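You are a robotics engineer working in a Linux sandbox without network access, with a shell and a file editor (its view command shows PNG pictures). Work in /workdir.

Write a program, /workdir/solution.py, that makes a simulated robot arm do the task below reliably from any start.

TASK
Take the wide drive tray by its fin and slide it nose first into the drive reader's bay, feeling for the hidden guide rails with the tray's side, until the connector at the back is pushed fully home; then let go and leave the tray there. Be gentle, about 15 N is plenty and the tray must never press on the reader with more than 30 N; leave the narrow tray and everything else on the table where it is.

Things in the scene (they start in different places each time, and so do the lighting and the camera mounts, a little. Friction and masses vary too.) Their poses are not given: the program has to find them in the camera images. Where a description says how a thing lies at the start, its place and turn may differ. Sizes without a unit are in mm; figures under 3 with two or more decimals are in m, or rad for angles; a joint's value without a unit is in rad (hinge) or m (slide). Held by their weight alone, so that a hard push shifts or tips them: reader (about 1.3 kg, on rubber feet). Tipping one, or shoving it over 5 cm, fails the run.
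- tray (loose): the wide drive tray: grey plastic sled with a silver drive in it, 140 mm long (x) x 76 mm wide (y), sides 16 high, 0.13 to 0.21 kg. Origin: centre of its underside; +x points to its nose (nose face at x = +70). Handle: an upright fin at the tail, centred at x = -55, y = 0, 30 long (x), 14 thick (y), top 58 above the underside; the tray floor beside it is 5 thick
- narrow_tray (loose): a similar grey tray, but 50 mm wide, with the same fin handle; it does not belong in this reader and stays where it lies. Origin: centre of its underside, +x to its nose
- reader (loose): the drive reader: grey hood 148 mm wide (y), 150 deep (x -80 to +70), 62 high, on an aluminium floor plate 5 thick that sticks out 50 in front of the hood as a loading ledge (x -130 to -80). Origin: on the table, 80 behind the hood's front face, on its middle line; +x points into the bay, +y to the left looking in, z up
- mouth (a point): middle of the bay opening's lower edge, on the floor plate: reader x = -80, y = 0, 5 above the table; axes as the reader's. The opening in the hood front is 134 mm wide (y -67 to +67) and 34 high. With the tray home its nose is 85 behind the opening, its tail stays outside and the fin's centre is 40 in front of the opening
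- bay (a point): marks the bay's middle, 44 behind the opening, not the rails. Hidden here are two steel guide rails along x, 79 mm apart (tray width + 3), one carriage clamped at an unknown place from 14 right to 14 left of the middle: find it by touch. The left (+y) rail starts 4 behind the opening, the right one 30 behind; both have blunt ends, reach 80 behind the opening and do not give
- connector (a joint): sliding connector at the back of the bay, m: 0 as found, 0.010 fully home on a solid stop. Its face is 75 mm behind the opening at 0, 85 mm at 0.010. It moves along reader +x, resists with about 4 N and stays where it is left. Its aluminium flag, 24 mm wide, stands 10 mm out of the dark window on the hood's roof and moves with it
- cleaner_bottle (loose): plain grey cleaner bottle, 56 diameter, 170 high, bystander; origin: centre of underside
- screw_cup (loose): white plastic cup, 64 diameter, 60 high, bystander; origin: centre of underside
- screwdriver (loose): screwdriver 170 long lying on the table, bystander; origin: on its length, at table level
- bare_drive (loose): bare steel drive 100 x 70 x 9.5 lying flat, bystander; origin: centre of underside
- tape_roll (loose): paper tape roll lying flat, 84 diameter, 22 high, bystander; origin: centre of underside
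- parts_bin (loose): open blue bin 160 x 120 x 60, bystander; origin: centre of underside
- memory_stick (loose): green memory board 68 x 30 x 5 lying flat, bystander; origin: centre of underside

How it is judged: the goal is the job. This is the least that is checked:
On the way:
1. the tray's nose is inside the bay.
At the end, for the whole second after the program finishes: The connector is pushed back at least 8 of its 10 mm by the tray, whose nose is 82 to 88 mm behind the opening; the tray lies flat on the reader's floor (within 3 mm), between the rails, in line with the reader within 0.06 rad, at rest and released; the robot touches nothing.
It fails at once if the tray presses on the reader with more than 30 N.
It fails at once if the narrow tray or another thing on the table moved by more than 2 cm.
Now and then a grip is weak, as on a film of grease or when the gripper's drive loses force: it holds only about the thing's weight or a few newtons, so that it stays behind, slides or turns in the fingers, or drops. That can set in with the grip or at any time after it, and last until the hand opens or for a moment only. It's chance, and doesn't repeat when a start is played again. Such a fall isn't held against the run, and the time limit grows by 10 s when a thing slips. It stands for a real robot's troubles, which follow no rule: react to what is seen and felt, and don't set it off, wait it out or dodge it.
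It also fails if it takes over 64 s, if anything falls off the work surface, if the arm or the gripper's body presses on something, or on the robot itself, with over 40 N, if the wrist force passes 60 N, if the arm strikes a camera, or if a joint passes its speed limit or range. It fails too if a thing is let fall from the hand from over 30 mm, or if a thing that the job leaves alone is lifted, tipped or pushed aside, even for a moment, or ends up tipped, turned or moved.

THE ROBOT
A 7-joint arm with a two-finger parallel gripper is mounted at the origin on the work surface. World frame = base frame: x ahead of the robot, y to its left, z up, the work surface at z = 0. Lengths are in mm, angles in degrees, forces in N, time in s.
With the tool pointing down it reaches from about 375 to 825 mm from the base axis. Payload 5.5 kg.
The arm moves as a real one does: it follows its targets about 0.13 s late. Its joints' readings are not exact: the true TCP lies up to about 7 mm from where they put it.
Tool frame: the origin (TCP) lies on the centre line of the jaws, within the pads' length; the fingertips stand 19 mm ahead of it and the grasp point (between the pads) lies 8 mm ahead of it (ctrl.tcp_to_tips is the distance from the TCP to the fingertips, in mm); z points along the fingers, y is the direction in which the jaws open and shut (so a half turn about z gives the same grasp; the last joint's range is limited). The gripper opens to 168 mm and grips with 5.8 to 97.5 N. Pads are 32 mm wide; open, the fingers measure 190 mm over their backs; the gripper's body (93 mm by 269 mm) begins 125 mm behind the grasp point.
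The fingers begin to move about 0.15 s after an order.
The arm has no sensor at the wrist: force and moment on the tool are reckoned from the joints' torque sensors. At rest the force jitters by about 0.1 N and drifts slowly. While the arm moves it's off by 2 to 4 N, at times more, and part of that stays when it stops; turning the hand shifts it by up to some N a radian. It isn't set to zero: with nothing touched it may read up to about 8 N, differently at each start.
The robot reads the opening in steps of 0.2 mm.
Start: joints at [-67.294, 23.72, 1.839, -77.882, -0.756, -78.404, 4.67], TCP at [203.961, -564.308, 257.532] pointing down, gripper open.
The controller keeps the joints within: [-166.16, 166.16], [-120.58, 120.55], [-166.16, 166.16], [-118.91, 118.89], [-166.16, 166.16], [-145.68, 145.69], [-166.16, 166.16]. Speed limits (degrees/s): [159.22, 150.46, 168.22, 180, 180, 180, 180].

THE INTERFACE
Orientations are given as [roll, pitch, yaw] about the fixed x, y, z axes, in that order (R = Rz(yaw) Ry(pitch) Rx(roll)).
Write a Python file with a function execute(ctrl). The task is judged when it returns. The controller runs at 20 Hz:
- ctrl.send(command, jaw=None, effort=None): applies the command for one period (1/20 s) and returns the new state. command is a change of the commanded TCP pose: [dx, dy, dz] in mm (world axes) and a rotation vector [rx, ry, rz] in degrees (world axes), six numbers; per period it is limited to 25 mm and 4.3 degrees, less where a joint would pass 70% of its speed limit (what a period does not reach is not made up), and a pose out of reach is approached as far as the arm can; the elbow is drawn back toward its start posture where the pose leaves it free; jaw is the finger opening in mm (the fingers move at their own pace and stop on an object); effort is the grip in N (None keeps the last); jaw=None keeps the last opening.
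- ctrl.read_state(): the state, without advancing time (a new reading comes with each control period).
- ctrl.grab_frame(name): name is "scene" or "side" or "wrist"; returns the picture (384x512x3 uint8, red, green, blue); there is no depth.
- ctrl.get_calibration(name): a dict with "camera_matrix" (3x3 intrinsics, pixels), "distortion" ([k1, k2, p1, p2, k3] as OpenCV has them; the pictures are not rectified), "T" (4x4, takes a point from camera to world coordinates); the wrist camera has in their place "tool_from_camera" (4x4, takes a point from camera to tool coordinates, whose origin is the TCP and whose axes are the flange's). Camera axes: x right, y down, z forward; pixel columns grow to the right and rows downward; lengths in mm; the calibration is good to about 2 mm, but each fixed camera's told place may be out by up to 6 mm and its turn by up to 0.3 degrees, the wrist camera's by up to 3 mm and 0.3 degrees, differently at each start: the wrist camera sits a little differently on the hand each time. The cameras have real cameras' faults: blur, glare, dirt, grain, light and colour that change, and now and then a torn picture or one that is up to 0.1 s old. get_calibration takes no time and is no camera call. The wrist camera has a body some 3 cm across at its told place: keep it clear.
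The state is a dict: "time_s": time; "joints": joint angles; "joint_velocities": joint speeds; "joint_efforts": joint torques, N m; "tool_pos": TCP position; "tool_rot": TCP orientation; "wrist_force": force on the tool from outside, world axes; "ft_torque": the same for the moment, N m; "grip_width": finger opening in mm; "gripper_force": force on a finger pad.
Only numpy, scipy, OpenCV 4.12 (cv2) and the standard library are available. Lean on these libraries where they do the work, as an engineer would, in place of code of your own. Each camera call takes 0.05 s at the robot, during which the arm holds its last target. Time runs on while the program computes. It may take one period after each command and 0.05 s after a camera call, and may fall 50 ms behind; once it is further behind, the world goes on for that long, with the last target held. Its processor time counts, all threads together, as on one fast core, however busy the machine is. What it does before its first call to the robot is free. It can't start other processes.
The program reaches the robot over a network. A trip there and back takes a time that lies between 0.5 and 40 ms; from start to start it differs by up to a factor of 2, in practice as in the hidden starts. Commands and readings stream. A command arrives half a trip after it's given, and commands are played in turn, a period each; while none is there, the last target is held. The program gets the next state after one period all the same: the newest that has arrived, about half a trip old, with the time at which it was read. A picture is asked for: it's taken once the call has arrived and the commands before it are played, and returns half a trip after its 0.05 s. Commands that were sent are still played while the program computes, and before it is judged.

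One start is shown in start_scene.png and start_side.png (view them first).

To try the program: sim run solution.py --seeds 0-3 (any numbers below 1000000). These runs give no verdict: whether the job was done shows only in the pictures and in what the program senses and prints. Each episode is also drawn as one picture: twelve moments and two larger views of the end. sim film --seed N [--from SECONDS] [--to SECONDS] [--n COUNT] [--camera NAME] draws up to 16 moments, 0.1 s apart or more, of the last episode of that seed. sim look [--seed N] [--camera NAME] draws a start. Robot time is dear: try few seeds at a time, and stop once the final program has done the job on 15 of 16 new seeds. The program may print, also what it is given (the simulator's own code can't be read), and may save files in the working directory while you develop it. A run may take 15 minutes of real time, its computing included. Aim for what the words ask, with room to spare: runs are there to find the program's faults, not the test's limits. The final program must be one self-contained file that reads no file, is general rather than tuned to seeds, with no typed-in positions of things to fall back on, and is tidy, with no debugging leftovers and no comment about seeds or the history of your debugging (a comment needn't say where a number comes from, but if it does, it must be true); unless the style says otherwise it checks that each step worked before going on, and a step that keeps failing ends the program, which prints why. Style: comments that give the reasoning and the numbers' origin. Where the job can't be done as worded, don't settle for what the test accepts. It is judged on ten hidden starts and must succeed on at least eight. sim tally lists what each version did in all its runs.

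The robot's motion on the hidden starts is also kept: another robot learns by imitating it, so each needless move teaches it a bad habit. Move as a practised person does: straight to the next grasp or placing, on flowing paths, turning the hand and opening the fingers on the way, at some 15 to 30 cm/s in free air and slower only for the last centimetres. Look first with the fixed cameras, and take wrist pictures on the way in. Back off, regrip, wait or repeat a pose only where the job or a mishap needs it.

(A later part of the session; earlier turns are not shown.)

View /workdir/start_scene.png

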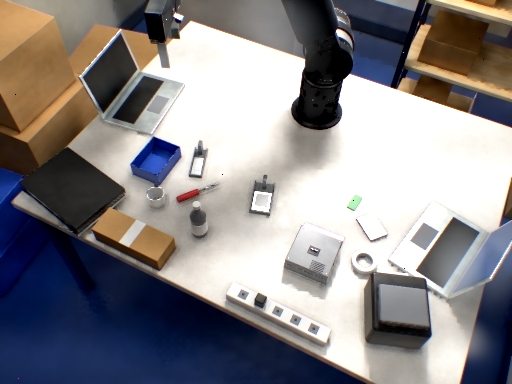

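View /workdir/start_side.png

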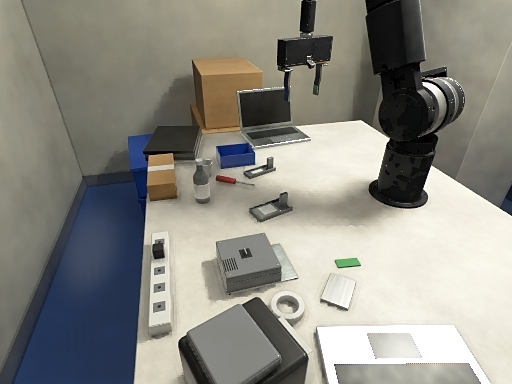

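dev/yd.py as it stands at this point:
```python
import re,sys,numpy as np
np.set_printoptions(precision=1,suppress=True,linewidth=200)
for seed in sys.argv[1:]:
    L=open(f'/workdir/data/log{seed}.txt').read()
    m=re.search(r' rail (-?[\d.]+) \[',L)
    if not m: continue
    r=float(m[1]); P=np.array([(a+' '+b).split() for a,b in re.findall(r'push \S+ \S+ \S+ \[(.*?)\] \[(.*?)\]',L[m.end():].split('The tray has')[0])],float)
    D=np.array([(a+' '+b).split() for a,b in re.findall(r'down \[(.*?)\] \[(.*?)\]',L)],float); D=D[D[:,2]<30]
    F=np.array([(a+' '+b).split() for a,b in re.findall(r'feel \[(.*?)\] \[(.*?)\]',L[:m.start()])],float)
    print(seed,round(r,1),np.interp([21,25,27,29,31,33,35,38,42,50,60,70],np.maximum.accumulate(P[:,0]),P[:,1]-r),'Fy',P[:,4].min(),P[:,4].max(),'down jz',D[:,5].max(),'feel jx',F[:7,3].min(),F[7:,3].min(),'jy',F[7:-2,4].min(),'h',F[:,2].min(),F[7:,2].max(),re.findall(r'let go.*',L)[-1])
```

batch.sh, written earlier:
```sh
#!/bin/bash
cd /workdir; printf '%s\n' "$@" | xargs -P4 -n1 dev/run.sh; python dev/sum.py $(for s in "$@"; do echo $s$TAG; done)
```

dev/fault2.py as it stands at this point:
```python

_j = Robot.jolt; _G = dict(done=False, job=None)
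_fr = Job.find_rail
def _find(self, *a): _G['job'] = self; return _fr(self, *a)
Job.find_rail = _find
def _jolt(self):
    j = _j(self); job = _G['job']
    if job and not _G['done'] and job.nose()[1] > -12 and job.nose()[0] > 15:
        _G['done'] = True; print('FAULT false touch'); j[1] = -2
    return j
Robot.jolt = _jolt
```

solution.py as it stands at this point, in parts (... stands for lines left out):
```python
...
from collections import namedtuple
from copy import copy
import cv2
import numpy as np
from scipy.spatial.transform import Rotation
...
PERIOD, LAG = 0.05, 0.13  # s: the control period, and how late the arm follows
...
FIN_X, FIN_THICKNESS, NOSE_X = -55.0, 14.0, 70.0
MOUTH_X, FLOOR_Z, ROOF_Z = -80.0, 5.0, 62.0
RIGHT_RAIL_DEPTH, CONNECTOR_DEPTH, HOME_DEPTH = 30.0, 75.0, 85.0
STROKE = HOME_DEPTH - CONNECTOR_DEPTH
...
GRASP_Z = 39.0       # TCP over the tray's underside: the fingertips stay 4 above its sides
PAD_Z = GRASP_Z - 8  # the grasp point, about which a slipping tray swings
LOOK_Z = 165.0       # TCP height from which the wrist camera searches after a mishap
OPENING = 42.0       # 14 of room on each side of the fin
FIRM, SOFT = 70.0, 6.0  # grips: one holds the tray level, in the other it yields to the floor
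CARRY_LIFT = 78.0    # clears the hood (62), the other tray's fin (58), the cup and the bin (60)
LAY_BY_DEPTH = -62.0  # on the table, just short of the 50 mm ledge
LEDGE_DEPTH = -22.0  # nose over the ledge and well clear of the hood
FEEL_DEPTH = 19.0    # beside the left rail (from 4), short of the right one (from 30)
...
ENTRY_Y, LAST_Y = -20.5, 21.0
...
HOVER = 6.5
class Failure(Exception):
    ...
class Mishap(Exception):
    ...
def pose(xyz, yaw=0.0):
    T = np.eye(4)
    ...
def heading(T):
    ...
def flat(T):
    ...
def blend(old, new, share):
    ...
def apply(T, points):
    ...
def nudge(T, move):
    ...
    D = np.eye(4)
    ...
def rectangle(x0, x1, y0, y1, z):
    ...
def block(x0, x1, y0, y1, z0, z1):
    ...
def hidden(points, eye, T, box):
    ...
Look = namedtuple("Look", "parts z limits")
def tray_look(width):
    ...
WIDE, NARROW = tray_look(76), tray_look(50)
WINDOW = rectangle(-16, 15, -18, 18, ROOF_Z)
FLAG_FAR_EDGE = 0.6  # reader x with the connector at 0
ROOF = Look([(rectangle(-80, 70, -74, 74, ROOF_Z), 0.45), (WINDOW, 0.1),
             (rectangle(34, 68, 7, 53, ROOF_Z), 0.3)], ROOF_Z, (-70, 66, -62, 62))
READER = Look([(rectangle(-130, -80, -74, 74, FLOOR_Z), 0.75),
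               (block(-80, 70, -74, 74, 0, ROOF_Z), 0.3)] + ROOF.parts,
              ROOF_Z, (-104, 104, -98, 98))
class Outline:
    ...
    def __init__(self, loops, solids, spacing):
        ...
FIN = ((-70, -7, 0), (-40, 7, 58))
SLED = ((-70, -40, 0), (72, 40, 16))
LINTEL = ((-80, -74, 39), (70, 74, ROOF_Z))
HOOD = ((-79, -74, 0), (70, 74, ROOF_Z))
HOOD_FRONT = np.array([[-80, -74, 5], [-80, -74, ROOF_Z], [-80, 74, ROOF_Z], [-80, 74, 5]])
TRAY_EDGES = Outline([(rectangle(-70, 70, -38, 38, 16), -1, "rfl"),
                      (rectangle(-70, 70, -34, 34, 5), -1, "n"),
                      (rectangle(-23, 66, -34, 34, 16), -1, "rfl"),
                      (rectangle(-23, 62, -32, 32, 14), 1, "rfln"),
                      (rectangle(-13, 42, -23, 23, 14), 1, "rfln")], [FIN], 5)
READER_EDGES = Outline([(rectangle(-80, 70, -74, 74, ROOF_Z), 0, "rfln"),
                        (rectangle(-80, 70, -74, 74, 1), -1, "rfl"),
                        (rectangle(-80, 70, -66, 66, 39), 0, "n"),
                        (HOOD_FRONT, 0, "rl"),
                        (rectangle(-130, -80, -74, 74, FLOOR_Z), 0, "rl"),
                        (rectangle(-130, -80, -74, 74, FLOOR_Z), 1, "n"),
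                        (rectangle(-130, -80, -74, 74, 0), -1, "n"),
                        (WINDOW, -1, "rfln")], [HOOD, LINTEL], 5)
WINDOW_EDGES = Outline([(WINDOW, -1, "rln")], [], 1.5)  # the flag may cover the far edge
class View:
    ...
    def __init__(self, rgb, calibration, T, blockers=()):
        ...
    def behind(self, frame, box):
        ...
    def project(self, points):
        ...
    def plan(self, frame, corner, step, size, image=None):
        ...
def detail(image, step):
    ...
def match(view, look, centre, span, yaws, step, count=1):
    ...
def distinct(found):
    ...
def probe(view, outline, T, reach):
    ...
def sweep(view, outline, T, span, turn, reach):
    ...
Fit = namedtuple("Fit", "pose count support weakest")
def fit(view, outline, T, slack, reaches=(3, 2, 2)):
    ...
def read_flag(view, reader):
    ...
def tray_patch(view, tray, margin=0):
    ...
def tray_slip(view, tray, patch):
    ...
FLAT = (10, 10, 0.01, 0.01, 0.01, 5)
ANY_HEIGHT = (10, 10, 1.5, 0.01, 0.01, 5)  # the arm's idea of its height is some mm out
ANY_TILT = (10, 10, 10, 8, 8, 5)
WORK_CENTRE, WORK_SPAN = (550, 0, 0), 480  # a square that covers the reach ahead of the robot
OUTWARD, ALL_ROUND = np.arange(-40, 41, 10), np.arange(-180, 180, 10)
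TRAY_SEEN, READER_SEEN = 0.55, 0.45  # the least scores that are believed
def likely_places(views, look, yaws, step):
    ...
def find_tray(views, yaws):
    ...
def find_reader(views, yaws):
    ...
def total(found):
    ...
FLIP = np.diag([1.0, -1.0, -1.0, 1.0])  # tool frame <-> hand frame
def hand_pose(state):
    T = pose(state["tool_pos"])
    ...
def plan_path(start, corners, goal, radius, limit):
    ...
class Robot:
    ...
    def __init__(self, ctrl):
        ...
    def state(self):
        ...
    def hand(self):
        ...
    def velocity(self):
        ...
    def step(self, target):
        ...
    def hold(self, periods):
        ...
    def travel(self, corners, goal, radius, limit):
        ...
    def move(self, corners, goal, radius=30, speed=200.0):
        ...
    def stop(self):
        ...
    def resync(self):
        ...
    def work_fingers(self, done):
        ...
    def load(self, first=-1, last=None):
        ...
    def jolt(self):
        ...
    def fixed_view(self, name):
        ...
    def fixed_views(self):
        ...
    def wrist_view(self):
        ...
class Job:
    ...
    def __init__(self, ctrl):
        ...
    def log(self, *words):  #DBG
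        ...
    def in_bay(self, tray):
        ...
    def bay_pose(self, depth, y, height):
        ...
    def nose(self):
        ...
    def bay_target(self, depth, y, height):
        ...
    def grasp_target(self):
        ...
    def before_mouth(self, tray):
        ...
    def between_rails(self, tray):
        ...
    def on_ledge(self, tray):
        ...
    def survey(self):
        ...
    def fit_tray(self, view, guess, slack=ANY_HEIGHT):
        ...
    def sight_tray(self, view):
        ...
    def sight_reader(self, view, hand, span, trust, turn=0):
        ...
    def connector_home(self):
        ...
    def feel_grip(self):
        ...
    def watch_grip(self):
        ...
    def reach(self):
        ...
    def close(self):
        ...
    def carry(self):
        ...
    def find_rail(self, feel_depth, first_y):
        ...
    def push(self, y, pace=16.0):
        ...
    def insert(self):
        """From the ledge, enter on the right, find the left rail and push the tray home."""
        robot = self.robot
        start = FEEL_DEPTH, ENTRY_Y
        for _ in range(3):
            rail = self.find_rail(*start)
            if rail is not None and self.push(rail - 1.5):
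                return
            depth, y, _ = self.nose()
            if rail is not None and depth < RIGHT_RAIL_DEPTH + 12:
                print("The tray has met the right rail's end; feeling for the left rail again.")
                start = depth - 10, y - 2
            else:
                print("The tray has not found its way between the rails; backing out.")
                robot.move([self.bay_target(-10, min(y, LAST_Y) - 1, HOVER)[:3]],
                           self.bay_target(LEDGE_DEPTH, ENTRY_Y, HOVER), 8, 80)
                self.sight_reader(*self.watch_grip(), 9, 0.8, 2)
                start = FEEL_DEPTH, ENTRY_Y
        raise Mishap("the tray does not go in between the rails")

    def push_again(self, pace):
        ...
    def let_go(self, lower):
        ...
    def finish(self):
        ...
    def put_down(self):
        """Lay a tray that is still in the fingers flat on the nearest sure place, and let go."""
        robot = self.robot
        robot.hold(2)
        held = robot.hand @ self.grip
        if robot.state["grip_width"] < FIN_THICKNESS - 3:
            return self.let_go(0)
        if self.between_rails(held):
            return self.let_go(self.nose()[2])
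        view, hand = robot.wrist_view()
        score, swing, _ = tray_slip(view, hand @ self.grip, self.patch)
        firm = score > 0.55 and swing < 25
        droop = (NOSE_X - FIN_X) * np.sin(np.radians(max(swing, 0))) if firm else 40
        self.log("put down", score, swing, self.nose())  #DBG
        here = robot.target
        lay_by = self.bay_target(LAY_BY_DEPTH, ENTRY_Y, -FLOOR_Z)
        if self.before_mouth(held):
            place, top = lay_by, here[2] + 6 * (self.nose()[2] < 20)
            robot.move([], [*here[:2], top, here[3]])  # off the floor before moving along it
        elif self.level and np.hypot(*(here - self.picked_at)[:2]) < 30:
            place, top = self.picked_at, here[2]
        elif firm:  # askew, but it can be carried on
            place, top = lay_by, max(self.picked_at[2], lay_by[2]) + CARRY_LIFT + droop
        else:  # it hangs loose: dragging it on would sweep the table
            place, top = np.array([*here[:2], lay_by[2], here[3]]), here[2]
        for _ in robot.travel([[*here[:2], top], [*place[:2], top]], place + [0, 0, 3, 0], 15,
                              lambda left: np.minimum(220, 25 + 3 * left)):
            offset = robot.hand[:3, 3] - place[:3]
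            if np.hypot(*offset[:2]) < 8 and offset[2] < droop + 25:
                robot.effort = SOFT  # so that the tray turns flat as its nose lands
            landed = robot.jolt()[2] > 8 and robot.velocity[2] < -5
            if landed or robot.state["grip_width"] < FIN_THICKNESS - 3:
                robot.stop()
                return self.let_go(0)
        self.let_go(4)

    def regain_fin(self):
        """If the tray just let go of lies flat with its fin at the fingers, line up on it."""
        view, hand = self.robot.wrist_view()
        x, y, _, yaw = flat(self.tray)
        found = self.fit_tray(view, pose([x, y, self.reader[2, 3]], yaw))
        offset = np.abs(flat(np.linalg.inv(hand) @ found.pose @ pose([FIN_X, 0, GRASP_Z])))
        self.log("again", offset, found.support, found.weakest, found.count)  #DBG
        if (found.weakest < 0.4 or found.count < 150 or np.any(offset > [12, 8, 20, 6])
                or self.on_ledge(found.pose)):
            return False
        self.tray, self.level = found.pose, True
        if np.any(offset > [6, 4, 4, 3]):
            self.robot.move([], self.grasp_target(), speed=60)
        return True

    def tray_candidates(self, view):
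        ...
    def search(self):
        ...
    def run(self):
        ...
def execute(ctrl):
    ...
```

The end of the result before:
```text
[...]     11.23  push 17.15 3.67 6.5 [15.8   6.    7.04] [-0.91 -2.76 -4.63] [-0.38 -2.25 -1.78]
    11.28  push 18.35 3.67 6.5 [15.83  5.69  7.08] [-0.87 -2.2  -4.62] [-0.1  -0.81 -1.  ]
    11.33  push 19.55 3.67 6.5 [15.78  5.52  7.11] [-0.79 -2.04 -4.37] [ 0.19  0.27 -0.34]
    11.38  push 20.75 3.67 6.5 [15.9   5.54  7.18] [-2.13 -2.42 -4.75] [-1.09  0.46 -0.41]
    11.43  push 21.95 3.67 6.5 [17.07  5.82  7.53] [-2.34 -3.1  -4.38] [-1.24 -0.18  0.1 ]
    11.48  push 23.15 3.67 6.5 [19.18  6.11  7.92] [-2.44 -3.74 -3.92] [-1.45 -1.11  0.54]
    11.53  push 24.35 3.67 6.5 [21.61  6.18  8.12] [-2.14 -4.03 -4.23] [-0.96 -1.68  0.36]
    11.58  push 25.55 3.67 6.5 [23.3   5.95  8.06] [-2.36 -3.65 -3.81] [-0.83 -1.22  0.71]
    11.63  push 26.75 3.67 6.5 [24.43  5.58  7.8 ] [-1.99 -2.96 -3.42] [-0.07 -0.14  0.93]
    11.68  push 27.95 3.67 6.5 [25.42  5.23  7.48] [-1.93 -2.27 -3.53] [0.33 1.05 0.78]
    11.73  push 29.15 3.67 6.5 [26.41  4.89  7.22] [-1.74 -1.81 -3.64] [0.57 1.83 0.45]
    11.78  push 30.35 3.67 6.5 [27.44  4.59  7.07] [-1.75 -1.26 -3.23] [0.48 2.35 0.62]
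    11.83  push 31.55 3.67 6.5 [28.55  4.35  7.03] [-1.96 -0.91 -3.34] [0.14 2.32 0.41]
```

```bash
cd /workdir && python - <<'E'
s=open('solution.py').read()
def rep(a,b,n=1):
    global s
    assert s.count(a)==n,(a,s.count(a))
    s=s.replace(a,b)
rep('''                start = depth - 10, y - 2
''','''                start = depth - 10, y - 4
                robot.move([], self.bay_target(*start, HOVER))
''')
rep('''        if self.before_mouth(held):
            place, top = lay_by, here[2] + 6 * (self.nose()[2] < 20)
            robot.move([], [*here[:2], top, here[3]])  # off the floor before moving along it
        elif self.level and np.hypot(*(here - self.picked_at)[:2]) < 30:
            place, top = self.picked_at, here[2]
''','''        if self.level and np.hypot(*(here - self.picked_at)[:2]) < 30:
            place, top = self.picked_at, here[2]
        elif self.before_mouth(held):
            place, top = lay_by, here[2] + 5 * (self.nose()[2] < 20)
            robot.move([], [*here[:2], top, here[3]])  # off the floor before moving along it
''')
rep("offset > [12, 8, 20, 6]","offset > [12, 8, 35, 6]")
open('solution.py','w').write(s)
E
cat > dev/fault2.py <<'E'

_j = Robot.jolt; _G = dict(done=None, job=None)
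_fr = Job.find_rail
def _find(self, *a): _G['job'] = self; return _fr(self, *a)
Job.find_rail = _find
def _jolt(self):
    j = _j(self); job = _G['job']
    if job and _G['done'] in (None, len(self.states)) and job.nose()[1] > float(_SEED == '8g') * 18 - 12 and job.nose()[0] > 15:
        _G['done'] = len(self.states); print('FAULT false touch'); j[1] = -2
    return j
Robot.jolt = _jolt
E
TAG=g EXTRA=dev/fault2.py dev/batch.sh 8 2;  python dev/yd.py 8g 2g
```

```text
== seed 8: ran (18.05 s, 0.17 s of it while the program computed) {'wrist_N': 10.09, 'joint_speed': 0.18}
     10.13 rail 6.35 [-0.05 -2.    0.15];     The tray has met the right rail's end; feeling for the left rail again.
     12.13 rail 11.68 [ 0.3  -2.72  0.49];     14.33 met 75.86;     15.08 pushed 86.67 [-3.73 -0.83  0.64] 4.5;     15.15 flag 10.15;     16.62 flag 9.9;
     FINAL nose [85.47 10.81  5.    0.84] 0.76 reader moved [2.57 1.64 0.   0.91]
== seed 2: ran (17.66 s, 0.2 s of it while the program computed) {'wrist_N': 5.68, 'joint_speed': 0.42}
     8.81 rail -11.86 [-0.05 -2.   -0.29];     The tray has met the right rail's end; feeling for the left rail again.
     11.86 rail 4.23 [-0.26 -1.85  0.45];     14.01 met 75.99;     14.76 pushed 86.66 [-5.35 -0.53  1.61] 4.5;     14.82 flag 9.9;     16.23 flag 9.9;
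     FINAL nose [85.8   7.81  5.    0.7 ] 0.69 reader moved [ 2.46  0.62 -0.    0.13]
8g 6.3 [-0.4 -0.1  0.1  0.1  0.2  0.2  0.2  0.2  0.2  0.2  0.2  0.2] Fy -0.2 0.31 down jz 0.64 feel jx -0.91 -0.7 jy -0.2 h 5.8 7.27 let go 2.49 [86.1   9.99  3.23]
2g -11.9 [ 1.   0.2 -0.4 -0.8 -1.  -1.  -1.  -1.  -1.  -1.  -1.  -1. ] Fy -0.32 0.44 down jz 1.48 feel jx -0.73 -0.55 jy -0.05 h 6.29 7.59 let go 0.05 [86.08  3.34  2.07]
```

```bash
cd /workdir && cp solution.py dev/debug.py && awk 'length>100 && !/#DBG/{print FILENAME": "FNR": "length}' dev/debug.py; python -m pyflakes dev/debug.py 2>&1 | head; sed -n '14,48p;104,176p;205,256p;366,420p' dev/debug.py
```

```bash
cd /workdir && sed -n '580,900p' dev/debug.py | grep -v '#DBG'; tail -8 dev/debug.py
```

```text
dev/debug.py: 450: 103
dev/debug.py: 456: 105
dev/debug.py: 657: 104
dev/debug.py: 869: 101
cv2.setNumThreads(1)  # processor time of all threads counts against the clock

PERIOD, LAG = 0.05, 0.13  # s: the control period, and how late the arm follows

# Sizes from the task description.
FIN_X, FIN_THICKNESS, NOSE_X = -55.0, 14.0, 70.0
MOUTH_X, FLOOR_Z, ROOF_Z = -80.0, 5.0, 62.0
RIGHT_RAIL_DEPTH, CONNECTOR_DEPTH, HOME_DEPTH = 30.0, 75.0, 85.0
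STROKE = HOME_DEPTH - CONNECTOR_DEPTH

# "Depth" is how far the nose is behind the opening; y is along the reader's own y axis.
GRASP_Z = 39.0       # TCP over the tray's underside: the fingertips stay 4 above its sides
PAD_Z = GRASP_Z - 8  # the grasp point, about which a slipping tray swings
LOOK_Z = 165.0       # TCP height from which the wrist camera searches after a mishap
OPENING = 42.0       # 14 of room on each side of the fin
FIRM, SOFT = 70.0, 6.0  # grips: one holds the tray level, in the other it yields to the floor
CARRY_LIFT = 78.0    # clears the hood (62), the other tray's fin (58), the cup and the bin (60)
LAY_BY_DEPTH = -62.0  # on the table, just short of the 50 mm ledge
LEDGE_DEPTH = -22.0  # nose over the ledge and well clear of the hood
FEEL_DEPTH = 19.0    # beside the left rail (from 4), short of the right one (from 30)
# The tray's centre must enter between y = -29 (the opening's side, -67 + 38) and
# y = -12.5 (the left rail at its rightmost, -14 + 39.5 - 38), and meets that rail by +15.5.
ENTRY_Y, LAST_Y = -20.5, 21.0
# The arm is very stiff vertically and a tray pushed while it bears on the floor digs in, so it
# rides above the floor, whose height is known to about 2 (measured). At this height its tail
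# also passes over flat things on the table (up to 9.5), and the lintel is 11.5 above its sides.
HOVER = 6.5


class Failure(Exception):
    """The job cannot go on."""


class Mishap(Exception):
    """A step went wrong in a way that a fresh grasp may put right."""
    return (enters < leaves) & (enters < 1)


# ---------------------------------------------------------------- models
# The drive, label, rim, window and vent sizes were measured in wrist pictures.

# For finding a thing: convex parts with their brightness (the table's is 1), the
# height of the plane it is matched in, and the template's x and y limits.
Look = namedtuple("Look", "parts z limits")


def tray_look(width):
    h = width / 2
    return Look([(block(-70, 70, -h, h, 0, 16), 0.3),
                 (rectangle(-23, 62, 6 - h, h - 6, 14), 0.6),
                 (rectangle(-13, 42, 15 - h, h - 15, 14), 0.95),
                 (block(-70, -40, -7, 7, 16, 58), 0.3)], 14, (-92, 88, -h - 14, h + 14))


WIDE, NARROW = tray_look(76), tray_look(50)
WINDOW = rectangle(-16, 15, -18, 18, ROOF_Z)
FLAG_FAR_EDGE = 0.6  # reader x with the connector at 0
ROOF = Look([(rectangle(-80, 70, -74, 74, ROOF_Z), 0.45), (WINDOW, 0.1),
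             (rectangle(34, 68, 7, 53, ROOF_Z), 0.3)], ROOF_Z, (-70, 66, -62, 62))
READER = Look([(rectangle(-130, -80, -74, 74, FLOOR_Z), 0.75),
               (block(-80, 70, -74, 74, 0, ROOF_Z), 0.3)] + ROOF.parts,
              ROOF_Z, (-104, 104, -98, 98))


class Outline:
    """For measuring a pose: points along a thing's edges, and the boxes that may hide them.

    Each loop is a rectangle, its contrast (+1 brighter inside, -1 darker, 0 either)
    and the sides to use: r(ight, -y), f(ar, +x), l(eft, +y), n(ear, -x).
    """

    def __init__(self, loops, solids, spacing):
        points, tangents, contrasts = [], [], []
        for corners, contrast, sides in loops:
            for i in map("rfln".index, sides):
                side = corners[(i + 1) % 4] - corners[i]
                length = np.linalg.norm(side)
                for s in np.linspace(3, length - 3, int(length / spacing)):
                    points.append(corners[i] + side * s / length)
                    tangents.append(side / length)
                    contrasts.append(contrast)
        self.points, self.tangents = np.array(points), np.array(tangents)
        self.contrasts, self.solids = np.array(contrasts), solids


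FIN = ((-70, -7, 0), (-40, 7, 58))
SLED = ((-70, -40, 0), (72, 40, 16))
LINTEL = ((-80, -74, 39), (70, 74, ROOF_Z))
HOOD = ((-79, -74, 0), (70, 74, ROOF_Z))
HOOD_FRONT = np.array([[-80, -74, 5], [-80, -74, ROOF_Z], [-80, 74, ROOF_Z], [-80, 74, 5]])
TRAY_EDGES = Outline([(rectangle(-70, 70, -38, 38, 16), -1, "rfl"),
                      (rectangle(-70, 70, -34, 34, 5), -1, "n"),
                      (rectangle(-23, 66, -34, 34, 16), -1, "rfl"),
                      (rectangle(-23, 62, -32, 32, 14), 1, "rfln"),
                      (rectangle(-13, 42, -23, 23, 14), 1, "rfln")], [FIN], 5)
READER_EDGES = Outline([(rectangle(-80, 70, -74, 74, ROOF_Z), 0, "rfln"),
                        (rectangle(-80, 70, -74, 74, 1), -1, "rfl"),
                        (rectangle(-80, 70, -66, 66, 39), 0, "n"),
                        (HOOD_FRONT, 0, "rl"),
                        (rectangle(-130, -80, -74, 74, FLOOR_Z), 0, "rl"),
                        (rectangle(-130, -80, -74, 74, FLOOR_Z), 1, "n"),
                        (rectangle(-130, -80, -74, 74, 0), -1, "n"),
                        (WINDOW, -1, "rfln")], [HOOD, LINTEL], 5)
WINDOW_EDGES = Outline([(WINDOW, -1, "rln")], [], 1.5)  # the flag may cover the far edge


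# ---------------------------------------------------------------- vision

                                   borderMode=cv2.BORDER_REPLICATE)


def detail(image, step):
    """Log brightness less its local mean, which takes out shadows, glare and lens dirt."""
    image = cv2.log(image)
    return image - cv2.GaussianBlur(image, (0, 0), 20 / step, borderType=cv2.BORDER_REPLICATE)


def match(view, look, centre, span, yaws, step, count=1):
    """The best distinct (correlation, pose) pairs for a look within span of centre."""
    x0, x1, y0, y1 = look.limits
    margin = int(span / step)
    size = np.array([(x1 - x0) // step, (y1 - y0) // step], int)
    inside = np.zeros_like(view.gray)  # only places well inside the picture count
    inside[30:-30, 30:-30] = 1
    # A faint chequer keeps blank areas, such as burnt-out ones, from correlating by chance.
    chequer = np.float32(0.06) * (np.indices(size[::-1] + 2 * margin, np.float32).sum(0) % 2)
    found = []
    for yaw in yaws:
        frame = pose(np.add(centre, [0, 0, look.z]), yaw)
        ray = (frame[:3, 3] - view.eye) @ frame[:3, :3]
        template = np.ones(3 * size[::-1], np.float32)  # drawn 3 times too large, then shrunk
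        for corners, shade in look.parts:
            xy = corners[:, :2] - np.outer(corners[:, 2] - look.z, ray[:2] / ray[2])
            pixels = ((xy - [x0, y0]) * 3 / step + 1).round().astype(np.int32)
            cv2.fillConvexPoly(template, cv2.convexHull(pixels), shade)
        template = cv2.resize(template, size, interpolation=cv2.INTER_AREA)
        template = cv2.GaussianBlur(template, (0, 0), 0.8)
        plan = view.plan(frame, np.array([x0, y0]) - margin * step, step, size + 2 * margin)
        # The offsets keep the grain of the darkest parts from swamping the logarithm.
        score = cv2.matchTemplate(detail(plan + 10, step) + chequer, detail(template + 0.06, step),
                                  cv2.TM_CCOEFF_NORMED)
        score *= view.plan(frame, (-margin * step,) * 2, step, score.shape[::-1], inside)
        for _ in range(count):
            _, best, _, at = cv2.minMaxLoc(score)
            found.append((best, frame @ pose([*(np.array(at) - margin) * step, -look.z])))
            cv2.circle(score, at, int(50 / step), -1, -1)
    return distinct(found)[:count]


def distinct(found):
    """(Score, pose) pairs, best first, without those that lie at a better one's place."""
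    kept = []
    for score, T in sorted(found, key=lambda f: -f[0]):
        if all(np.linalg.norm(T[:3, 3] - other[:3, 3]) > 50 for _, other in kept):
            kept.append((score, T))
    return kept


def probe(view, outline, T, reach):
    """Edge strength across each visible outline point, in half pixels out to reach.

# Slack of a fit on x, y, z and about x, y, z.
FLAT = (10, 10, 0.01, 0.01, 0.01, 5)
ANY_HEIGHT = (10, 10, 1.5, 0.01, 0.01, 5)  # the arm's idea of its height is some mm out
ANY_TILT = (10, 10, 10, 8, 8, 5)
WORK_CENTRE, WORK_SPAN = (550, 0, 0), 480  # a square that covers the reach ahead of the robot
OUTWARD, ALL_ROUND = np.arange(-40, 41, 10), np.arange(-180, 180, 10)
TRAY_SEEN, READER_SEEN = 0.55, 0.45  # the least scores that are believed


def likely_places(views, look, yaws, step):
    """The rough poses at which any of the cameras finds a look best."""
    found = [match(view, look, WORK_CENTRE, WORK_SPAN, yaws, step, 2) for view in views]
    return [T for _, T in distinct(sum(found, []))]


def find_tray(views, yaws):
    """Each camera's (correlation, pose) for the wide tray, told from the narrow one by all."""
    best = [(0.0, None)] * len(views)
    for rough in likely_places(views, WIDE, yaws, 4):
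        near = heading(rough) + np.arange(-9, 10, 3)
        wide = [match(view, WIDE, rough[:3, 3], 30, near, 2.5)[0] for view in views]
        narrow = [match(view, NARROW, T[:3, 3], 20, [heading(T)], 2.5)[0]
                  for view, (_, T) in zip(views, wide)]
        print("  tray cand", flat(rough).round(), np.round([s for s, _ in wide + narrow], 2))  #DBG
        if total(wide) > max(total(best), total(narrow)):
            best = wide
    return best


def find_reader(views, yaws):
    """Each camera's (score, pose) for the reader.

    The score is half for the window and vent on the roof, which tell the reader from other
    boxes, and half for the outline, which tells it from a power strip's sockets.
    """
    candidates = []
    for rough in likely_places(views, READER, yaws, 5):
        near = heading(rough) + np.arange(-12, 13, 6)
        candidates.append([])
        for view in views:
            roof, T = match(view, ROOF, rough[:3, 3], 30, near, 3)[0]
            found = fit(view, READER_EDGES, sweep(view, READER_EDGES, T, 6, 6, 8), FLAT)
            candidates[-1].append(((roof + found.support) / 2, found.pose))
    print("  reader cand", [np.round([s for s, _ in c], 2) for c in candidates])  #DBG
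    return max(candidates, key=total)


def total(found):
    return sum(score for score, _ in found)


# ---------------------------------------------------------------- the robot

FLIP = np.diag([1.0, -1.0, -1.0, 1.0])  # tool frame <-> hand frame
```

```text
# ---------------------------------------------------------------- the job

class Job:
    """The steps of the job. Poses are in the world as the arm's own readings have it."""

    def __init__(self, ctrl):
        self.robot = Robot(ctrl)
        self.tray = self.reader = None
        self.sighted = False  # has the wrist camera confirmed the fixed cameras' tray?
        self.level = True     # does the tray lie flat, so that it will sit level in the hand?
        self.grip = None      # the tray's pose in the hand, while it is held
        self.patch = None     # how the tray looked there
        self.picked_at = None
        self.connector = 0.0  # how far the connector is known to be in


    # ---- where things are

    def in_bay(self, tray):
        """A tray pose as the nose's depth, y and height over the floor, and its turn."""
        T = np.linalg.inv(self.reader) @ tray @ pose([NOSE_X, 0, 0])
        return flat(T) - [MOUTH_X, 0, FLOOR_Z, 0]

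    def bay_pose(self, depth, y, height):
        return self.reader @ pose([MOUTH_X + depth - NOSE_X, y, FLOOR_Z + height])

    def nose(self):
        """The held tray's depth, y and height."""
        hand = flat(self.robot.hand)
        return self.in_bay(pose(hand[:3], hand[3]) @ self.grip)[:3]

    def bay_target(self, depth, y, height):
        """The hand target that gives the held tray this depth, y and height."""
        return flat(self.bay_pose(depth, y, height) @ np.linalg.inv(self.grip))

    def grasp_target(self):
        return flat(self.tray @ pose([FIN_X, 0, GRASP_Z]))

    def before_mouth(self, tray):
        """Is the tray in the free lane that leads into the bay, or in the bay?"""
        depth, y, _, turn = self.in_bay(tray)
        return -110 < depth < 110 and abs(y) < 45 and abs(turn) < 20

    def between_rails(self, tray):
        depth, _, height, _ = self.in_bay(tray)
        return self.before_mouth(tray) and depth > RIGHT_RAIL_DEPTH + 5 and height < 20

    def on_ledge(self, tray):
        """Is the nose up on the ledge, with too little of the tray there to lie flat?"""
        depth, y, _, _ = self.in_bay(tray)
        return -51 < depth < 50 and abs(y) < 112 and not self.between_rails(tray)

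    # ---- looking

    def survey(self):
        """Find the tray and the reader with the fixed cameras."""
        for yaws in (OUTWARD, OUTWARD, ALL_ROUND):
            views = self.robot.fixed_views()
            trays, readers = find_tray(views, yaws), find_reader(views, yaws)
            # Both places are taken from one camera, so that they share its error.
            for (score, tray), (support, reader) in zip(trays, readers):
                if score > TRAY_SEEN and support > READER_SEEN:
                    yaw = np.mean([heading(T) for s, T in readers if s > READER_SEEN])
                    self.tray, self.reader = tray, pose(reader[:3, 3], yaw)
                    return
        raise Failure("the fixed cameras do not show the wide tray and the reader")

    def fit_tray(self, view, guess, slack=ANY_HEIGHT):
        view = view.behind(self.reader, LINTEL)
        return fit(view, TRAY_EDGES, sweep(view, TRAY_EDGES, guess, 6, 2, 12), slack)

    def sight_tray(self, view):
        """Improve the tray's pose from a wrist picture; returns whether that worked."""
        guess = self.tray
        if not self.sighted:
            guess = match(view, WIDE, guess[:3, 3], 30, heading(guess) + np.arange(-6, 7, 3), 2.5)[0][1]
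        found = self.fit_tray(view, guess)
        if found.weakest < 0.3 or found.count < 50:  # on the narrow tray one side finds no edges
            return False
        if self.picked_at is None:
            # The tray has not been touched, so the correction is the scene camera's and
            # the arm's error, which holds for the reader too.
            self.reader[:3, 3] += found.pose[:3, 3] - self.tray[:3, 3]
        self.tray, self.sighted = found.pose, True
        return True

    def sight_reader(self, view, hand, span, trust, turn=0):
        """Move the reader's pose towards what a wrist picture shows; returns whether it did."""
        if self.grip is not None:
            view = view.behind(hand @ self.grip, SLED)
        guess = sweep(view, READER_EDGES, self.reader, span, turn, int(2 * span + 4 * turn + 4))
        found = fit(view, READER_EDGES, guess, FLAT)
        if found.support > 0.25:
            self.reader = blend(self.reader, found.pose, trust)
        return found.support > 0.25

    def connector_home(self):
        """Is the connector home? The flag overrules what was felt, if it can be seen."""
        for _ in range(2):
            view, hand = self.robot.wrist_view()
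            seen = self.sight_reader(view, hand, 12, 1.0, 2)
            travel = read_flag(view, self.reader) if seen else None
            if travel is not None and -2 < travel < STROKE + 2:
                self.connector = np.clip(travel, 0, STROKE)
                if self.connector > STROKE - 1:
                    break
        return self.connector > STROKE - 1

    def feel_grip(self):
        """Raise if the fingers have lost the fin or their force; True if the force just dipped."""
        if abs(self.robot.state["grip_width"] - FIN_THICKNESS) > 3:
            raise Mishap("the fin is no longer square between the fingers")
        weak = [s["gripper_force"] < 0.7 * FIRM for s in self.robot.states[-3:]]
        if all(weak) and self.robot.states[-3]["grip_width"] < FIN_THICKNESS + 3:
            raise Mishap("the grip has gone weak")
        return weak[-2] and not (weak[-1] or weak[0])

    def watch_grip(self):
        """A wrist picture and the hand's pose; raises if the tray has moved in the fingers."""
        for _ in range(2):  # a torn picture looks like a slip, so a second one must agree
            view, hand = self.robot.wrist_view()
            score, swing, shift = tray_slip(view, hand @ self.grip, self.patch)
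            if score > 0.55 and abs(swing) <= 2 and shift < 3:
                return view, hand
        raise Mishap("the tray has slipped in the fingers")

    # ---- the steps

    def reach(self):
        """Come down on the fin, correcting the aim from two wrist pictures."""
        robot = self.robot
        robot.jaw = OPENING
        goal = self.grasp_target()
        heights = [125, 75]  # over the grasp; the fingertips reach the fin's top at 38
        for _ in robot.travel([[*goal[:2], min(robot.target[2], 190)]], goal, 80,
                              lambda left: np.interp(left, [0, 30, 110, 220], [40, 100, 130, 290])):
            offset = robot.hand[:3, 3] - robot.goal[:3]
            if heights and offset[2] < heights[0] and np.hypot(*offset[:2]) < 40:
                heights.pop(0)
                self.sight_tray(robot.wrist_view()[0])
                robot.goal = self.grasp_target()
                if not heights and not self.sighted:
                    raise Mishap("the wrist camera does not see the wide tray below")
            if offset[2] < 45 and robot.jolt()[2] > 8:
                robot.stop()
                raise Mishap("the fingers have met something on the way down")

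    def close(self):
        """Grip the fin and note how the tray sits in the hand."""
        robot = self.robot
        robot.jaw, robot.effort = 0, FIRM
        robot.work_fingers(lambda s: s["grip_width"] < FIN_THICKNESS + 2 and s["gripper_force"] > 0)
        view, hand = robot.wrist_view()
        seen = self.sight_tray(view)
        grip = flat(np.linalg.inv(hand) @ self.tray)
        # If the hood hides the tray, the fingers are known to have centred it.
        self.grip = pose(grip[:3], grip[3]) if seen else pose(grip[:3] * [1, 0, 1])
        if self.between_rails(self.tray):
            self.grip[2, 3] -= self.nose()[2]  # it is known to lie on the bay's floor
        self.patch, self.picked_at = tray_patch(view, hand @ self.grip), robot.target

    def carry(self):
        """Lift the tray over to the reader and lower it until its nose is just over the ledge."""
        robot = self.robot
        goal = self.bay_target(LEDGE_DEPTH, ENTRY_Y, HOVER)
        top = robot.target[2] + (30 if self.before_mouth(self.tray) else CARRY_LIFT)
        heights = [66, 38]  # at which the wrist camera has the reader's front in view
        wait = 7            # periods until the next look at the grip
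        for _ in robot.travel([[*robot.target[:2], top], [*goal[:2], top]], goal, 40,
                              lambda left: np.interp(left, [0, 22, 65, 135], [35, 90, 120, 290])):
            depth, y, height = self.nose()
            near = np.hypot(depth - LEDGE_DEPTH, y - ENTRY_Y) < 30 and robot.velocity[2] < -3
            wait = 0 if self.feel_grip() else wait - 1
            if near and height < 30 and robot.jolt()[2] > 8:
                robot.stop()
                raise Mishap("the tray has met something on the way down")
            if near and heights and height < heights[0]:
                heights.pop(0)
                self.sight_reader(*self.watch_grip(), 10.5, 0.6)
                robot.goal, wait = self.bay_target(LEDGE_DEPTH, ENTRY_Y, HOVER), 12
            elif wait <= 0:
                self.watch_grip()
                wait = 12

    def find_rail(self, feel_depth, first_y):
        """Go to this depth and y, then slide left; returns y at the left rail, or None."""
        robot = self.robot
        span, start = LAST_Y - first_y, len(robot.states)
        look = self.nose()[0] < 0  # a last look on the way in
        for _ in robot.travel([self.bay_target(feel_depth, first_y, HOVER)[:3]],
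                              self.bay_target(feel_depth, LAST_Y, HOVER), 6,
                              lambda left: np.interp(left, [span - 4, span + 10], [11, 60])):
            self.feel_grip()
            depth, y, _ = self.nose()
            if len(robot.states) < start + 8:  # the jolt's baseline still holds the last move
                continue
            if look and depth > -12:
                look = False
                self.sight_reader(*self.watch_grip(), 6, 0.5)
                robot.goal = self.bay_target(feel_depth, LAST_Y, HOVER)
            jolt = robot.jolt()
            if jolt[0] < -2.3 or jolt[2] > 6:
                robot.stop()
                return None
            if abs(depth - feel_depth) < 6 and jolt[1] < -1.3:
                robot.step(self.bay_target(feel_depth, y - 0.8, HOVER))
                return y
        return None

    def push(self, y, pace=16.0):
        """Slide in from the present depth, centred on y, and press the connector at this pace.

        The reader slides on its feet at 4 to 6 N (measured), little more than the connector
        takes, so the solid stop may not be felt. The push therefore ends one stroke after the
        first touch. During the stroke the tray sinks a little: its friction on the connector
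        then presses the reader onto its feet. Returns False if the tray is blocked early.
        """
        robot = self.robot
        zero = robot.load(-8, -3)
        depth, hover, speed = self.nose()[0], HOVER, 0.0
        touch, end = None, HOME_DEPTH + 5
        patience = 6  # periods for the arm to catch up with the end of the push
        while patience:
            self.feel_grip()
            (at, side, _), load, jolt = self.nose(), robot.load() - zero, robot.jolt()
            if touch is None and jolt[0] < -2.2:
                if at < CONNECTOR_DEPTH - 10:
                    robot.stop()
                    return False
                touch, end = at, at + STROKE - self.connector + 1.2
            if at > end - 0.7 or load[0] < -11 or load[2] > 14:
                break
            speed = min(speed + 8, np.interp(depth, [32, 42, 58, 69], [24, 45, 45, pace]))
            advance = min(speed * PERIOD, end - depth)
            depth += advance
            patience -= advance <= 0
            if jolt[2] > 4 or load[2] > 7:  # the floor has come up under the tray
                hover = min(hover + 1, 11)
            elif depth > CONNECTOR_DEPTH:
                hover = max(hover - 0.18 * advance, HOVER - 2)
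            # Stay near the left rail, whose place is known, until past the right one's blunt
            # end, and steer against the drift that the joints' friction causes. Then give way.
            early = np.interp(depth, [38, 60], [1, 0])
            bias = early * (0.9 + np.clip(y + 1.2 - side, 0, 1.2))
            y += 0.04 * (1 - early) * (load[1] - np.clip(load[1], -1.5, 1.5))
            robot.step(self.bay_target(depth, y + bias, hover))
        robot.stop()
        if touch is not None:
            self.connector = min(self.connector + at - touch, STROKE)
        return True

    def insert(self):
        """From the ledge, enter on the right, find the left rail and push the tray home."""
        robot = self.robot
        start = FEEL_DEPTH, ENTRY_Y
        for _ in range(3):
            rail = self.find_rail(*start)
            if rail is not None and self.push(rail - 1.5):
                return
            depth, y, _ = self.nose()
            if rail is not None and depth < RIGHT_RAIL_DEPTH + 12:
                print("The tray has met the right rail's end; feeling for the left rail again.")
                start = depth - 10, y - 4
                robot.move([], self.bay_target(*start, HOVER))
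            else:
                print("The tray has not found its way between the rails; backing out.")
                robot.move([self.bay_target(-10, min(y, LAST_Y) - 1, HOVER)[:3]],
                           self.bay_target(LEDGE_DEPTH, ENTRY_Y, HOVER), 8, 80)
                self.sight_reader(*self.watch_grip(), 9, 0.8, 2)
                start = FEEL_DEPTH, ENTRY_Y
        raise Mishap("the tray does not go in between the rails")

    def push_again(self, pace):
        """Take a short run-up between the rails and push."""
        depth, y, _ = self.nose()
        start = min(depth, CONNECTOR_DEPTH + self.connector - 4)
        self.robot.move([], self.bay_target(depth, y, HOVER))  # off the floor before moving along it
        self.robot.move([], self.bay_target(start, y, HOVER))
        self.robot.hold(6)  # for a clean force baseline
        if not self.push(y, pace):
            raise Mishap("the tray is blocked between the rails")

    def let_go(self, lower):
        """Ease the grip, lower the tray by up to this much until it rests, and open."""
        robot = self.robot
        robot.effort = SOFT
        robot.work_fingers(lambda s: s["gripper_force"] < 3 * SOFT)
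        zero = robot.load(-2)[2]
        for _ in range(int(lower)):
            robot.step(robot.target - [0, 0, 1, 0])
            if robot.load()[2] - zero > 3:
                break
        self.tray, self.grip = robot.hand @ self.grip, None
        robot.jaw = OPENING
        robot.work_fingers(lambda s: s["grip_width"] > FIN_THICKNESS + 10)

    def finish(self):
        """Check the flag, let go, lift the hand clear and check again."""
        for _ in range(3):
            before = self.reader
            if self.connector_home():
                break
            if (np.linalg.inv(before) @ self.reader)[0, 3] < (STROKE - self.connector) / 2:
                raise Mishap("the tray has stayed behind the fingers")
            print("The reader has slid; pushing more briskly, so that its inertia holds it.")
            self.push_again(45.0)
        self.let_go(self.nose()[2] + 2.5)

def execute(ctrl):
    np.set_printoptions(suppress=True, linewidth=200)  #DBG
    try:
        Job(ctrl).run()
        print("The tray is home and released.")
    except Failure as failure:
        print("Stopped: %s." % failure)
```

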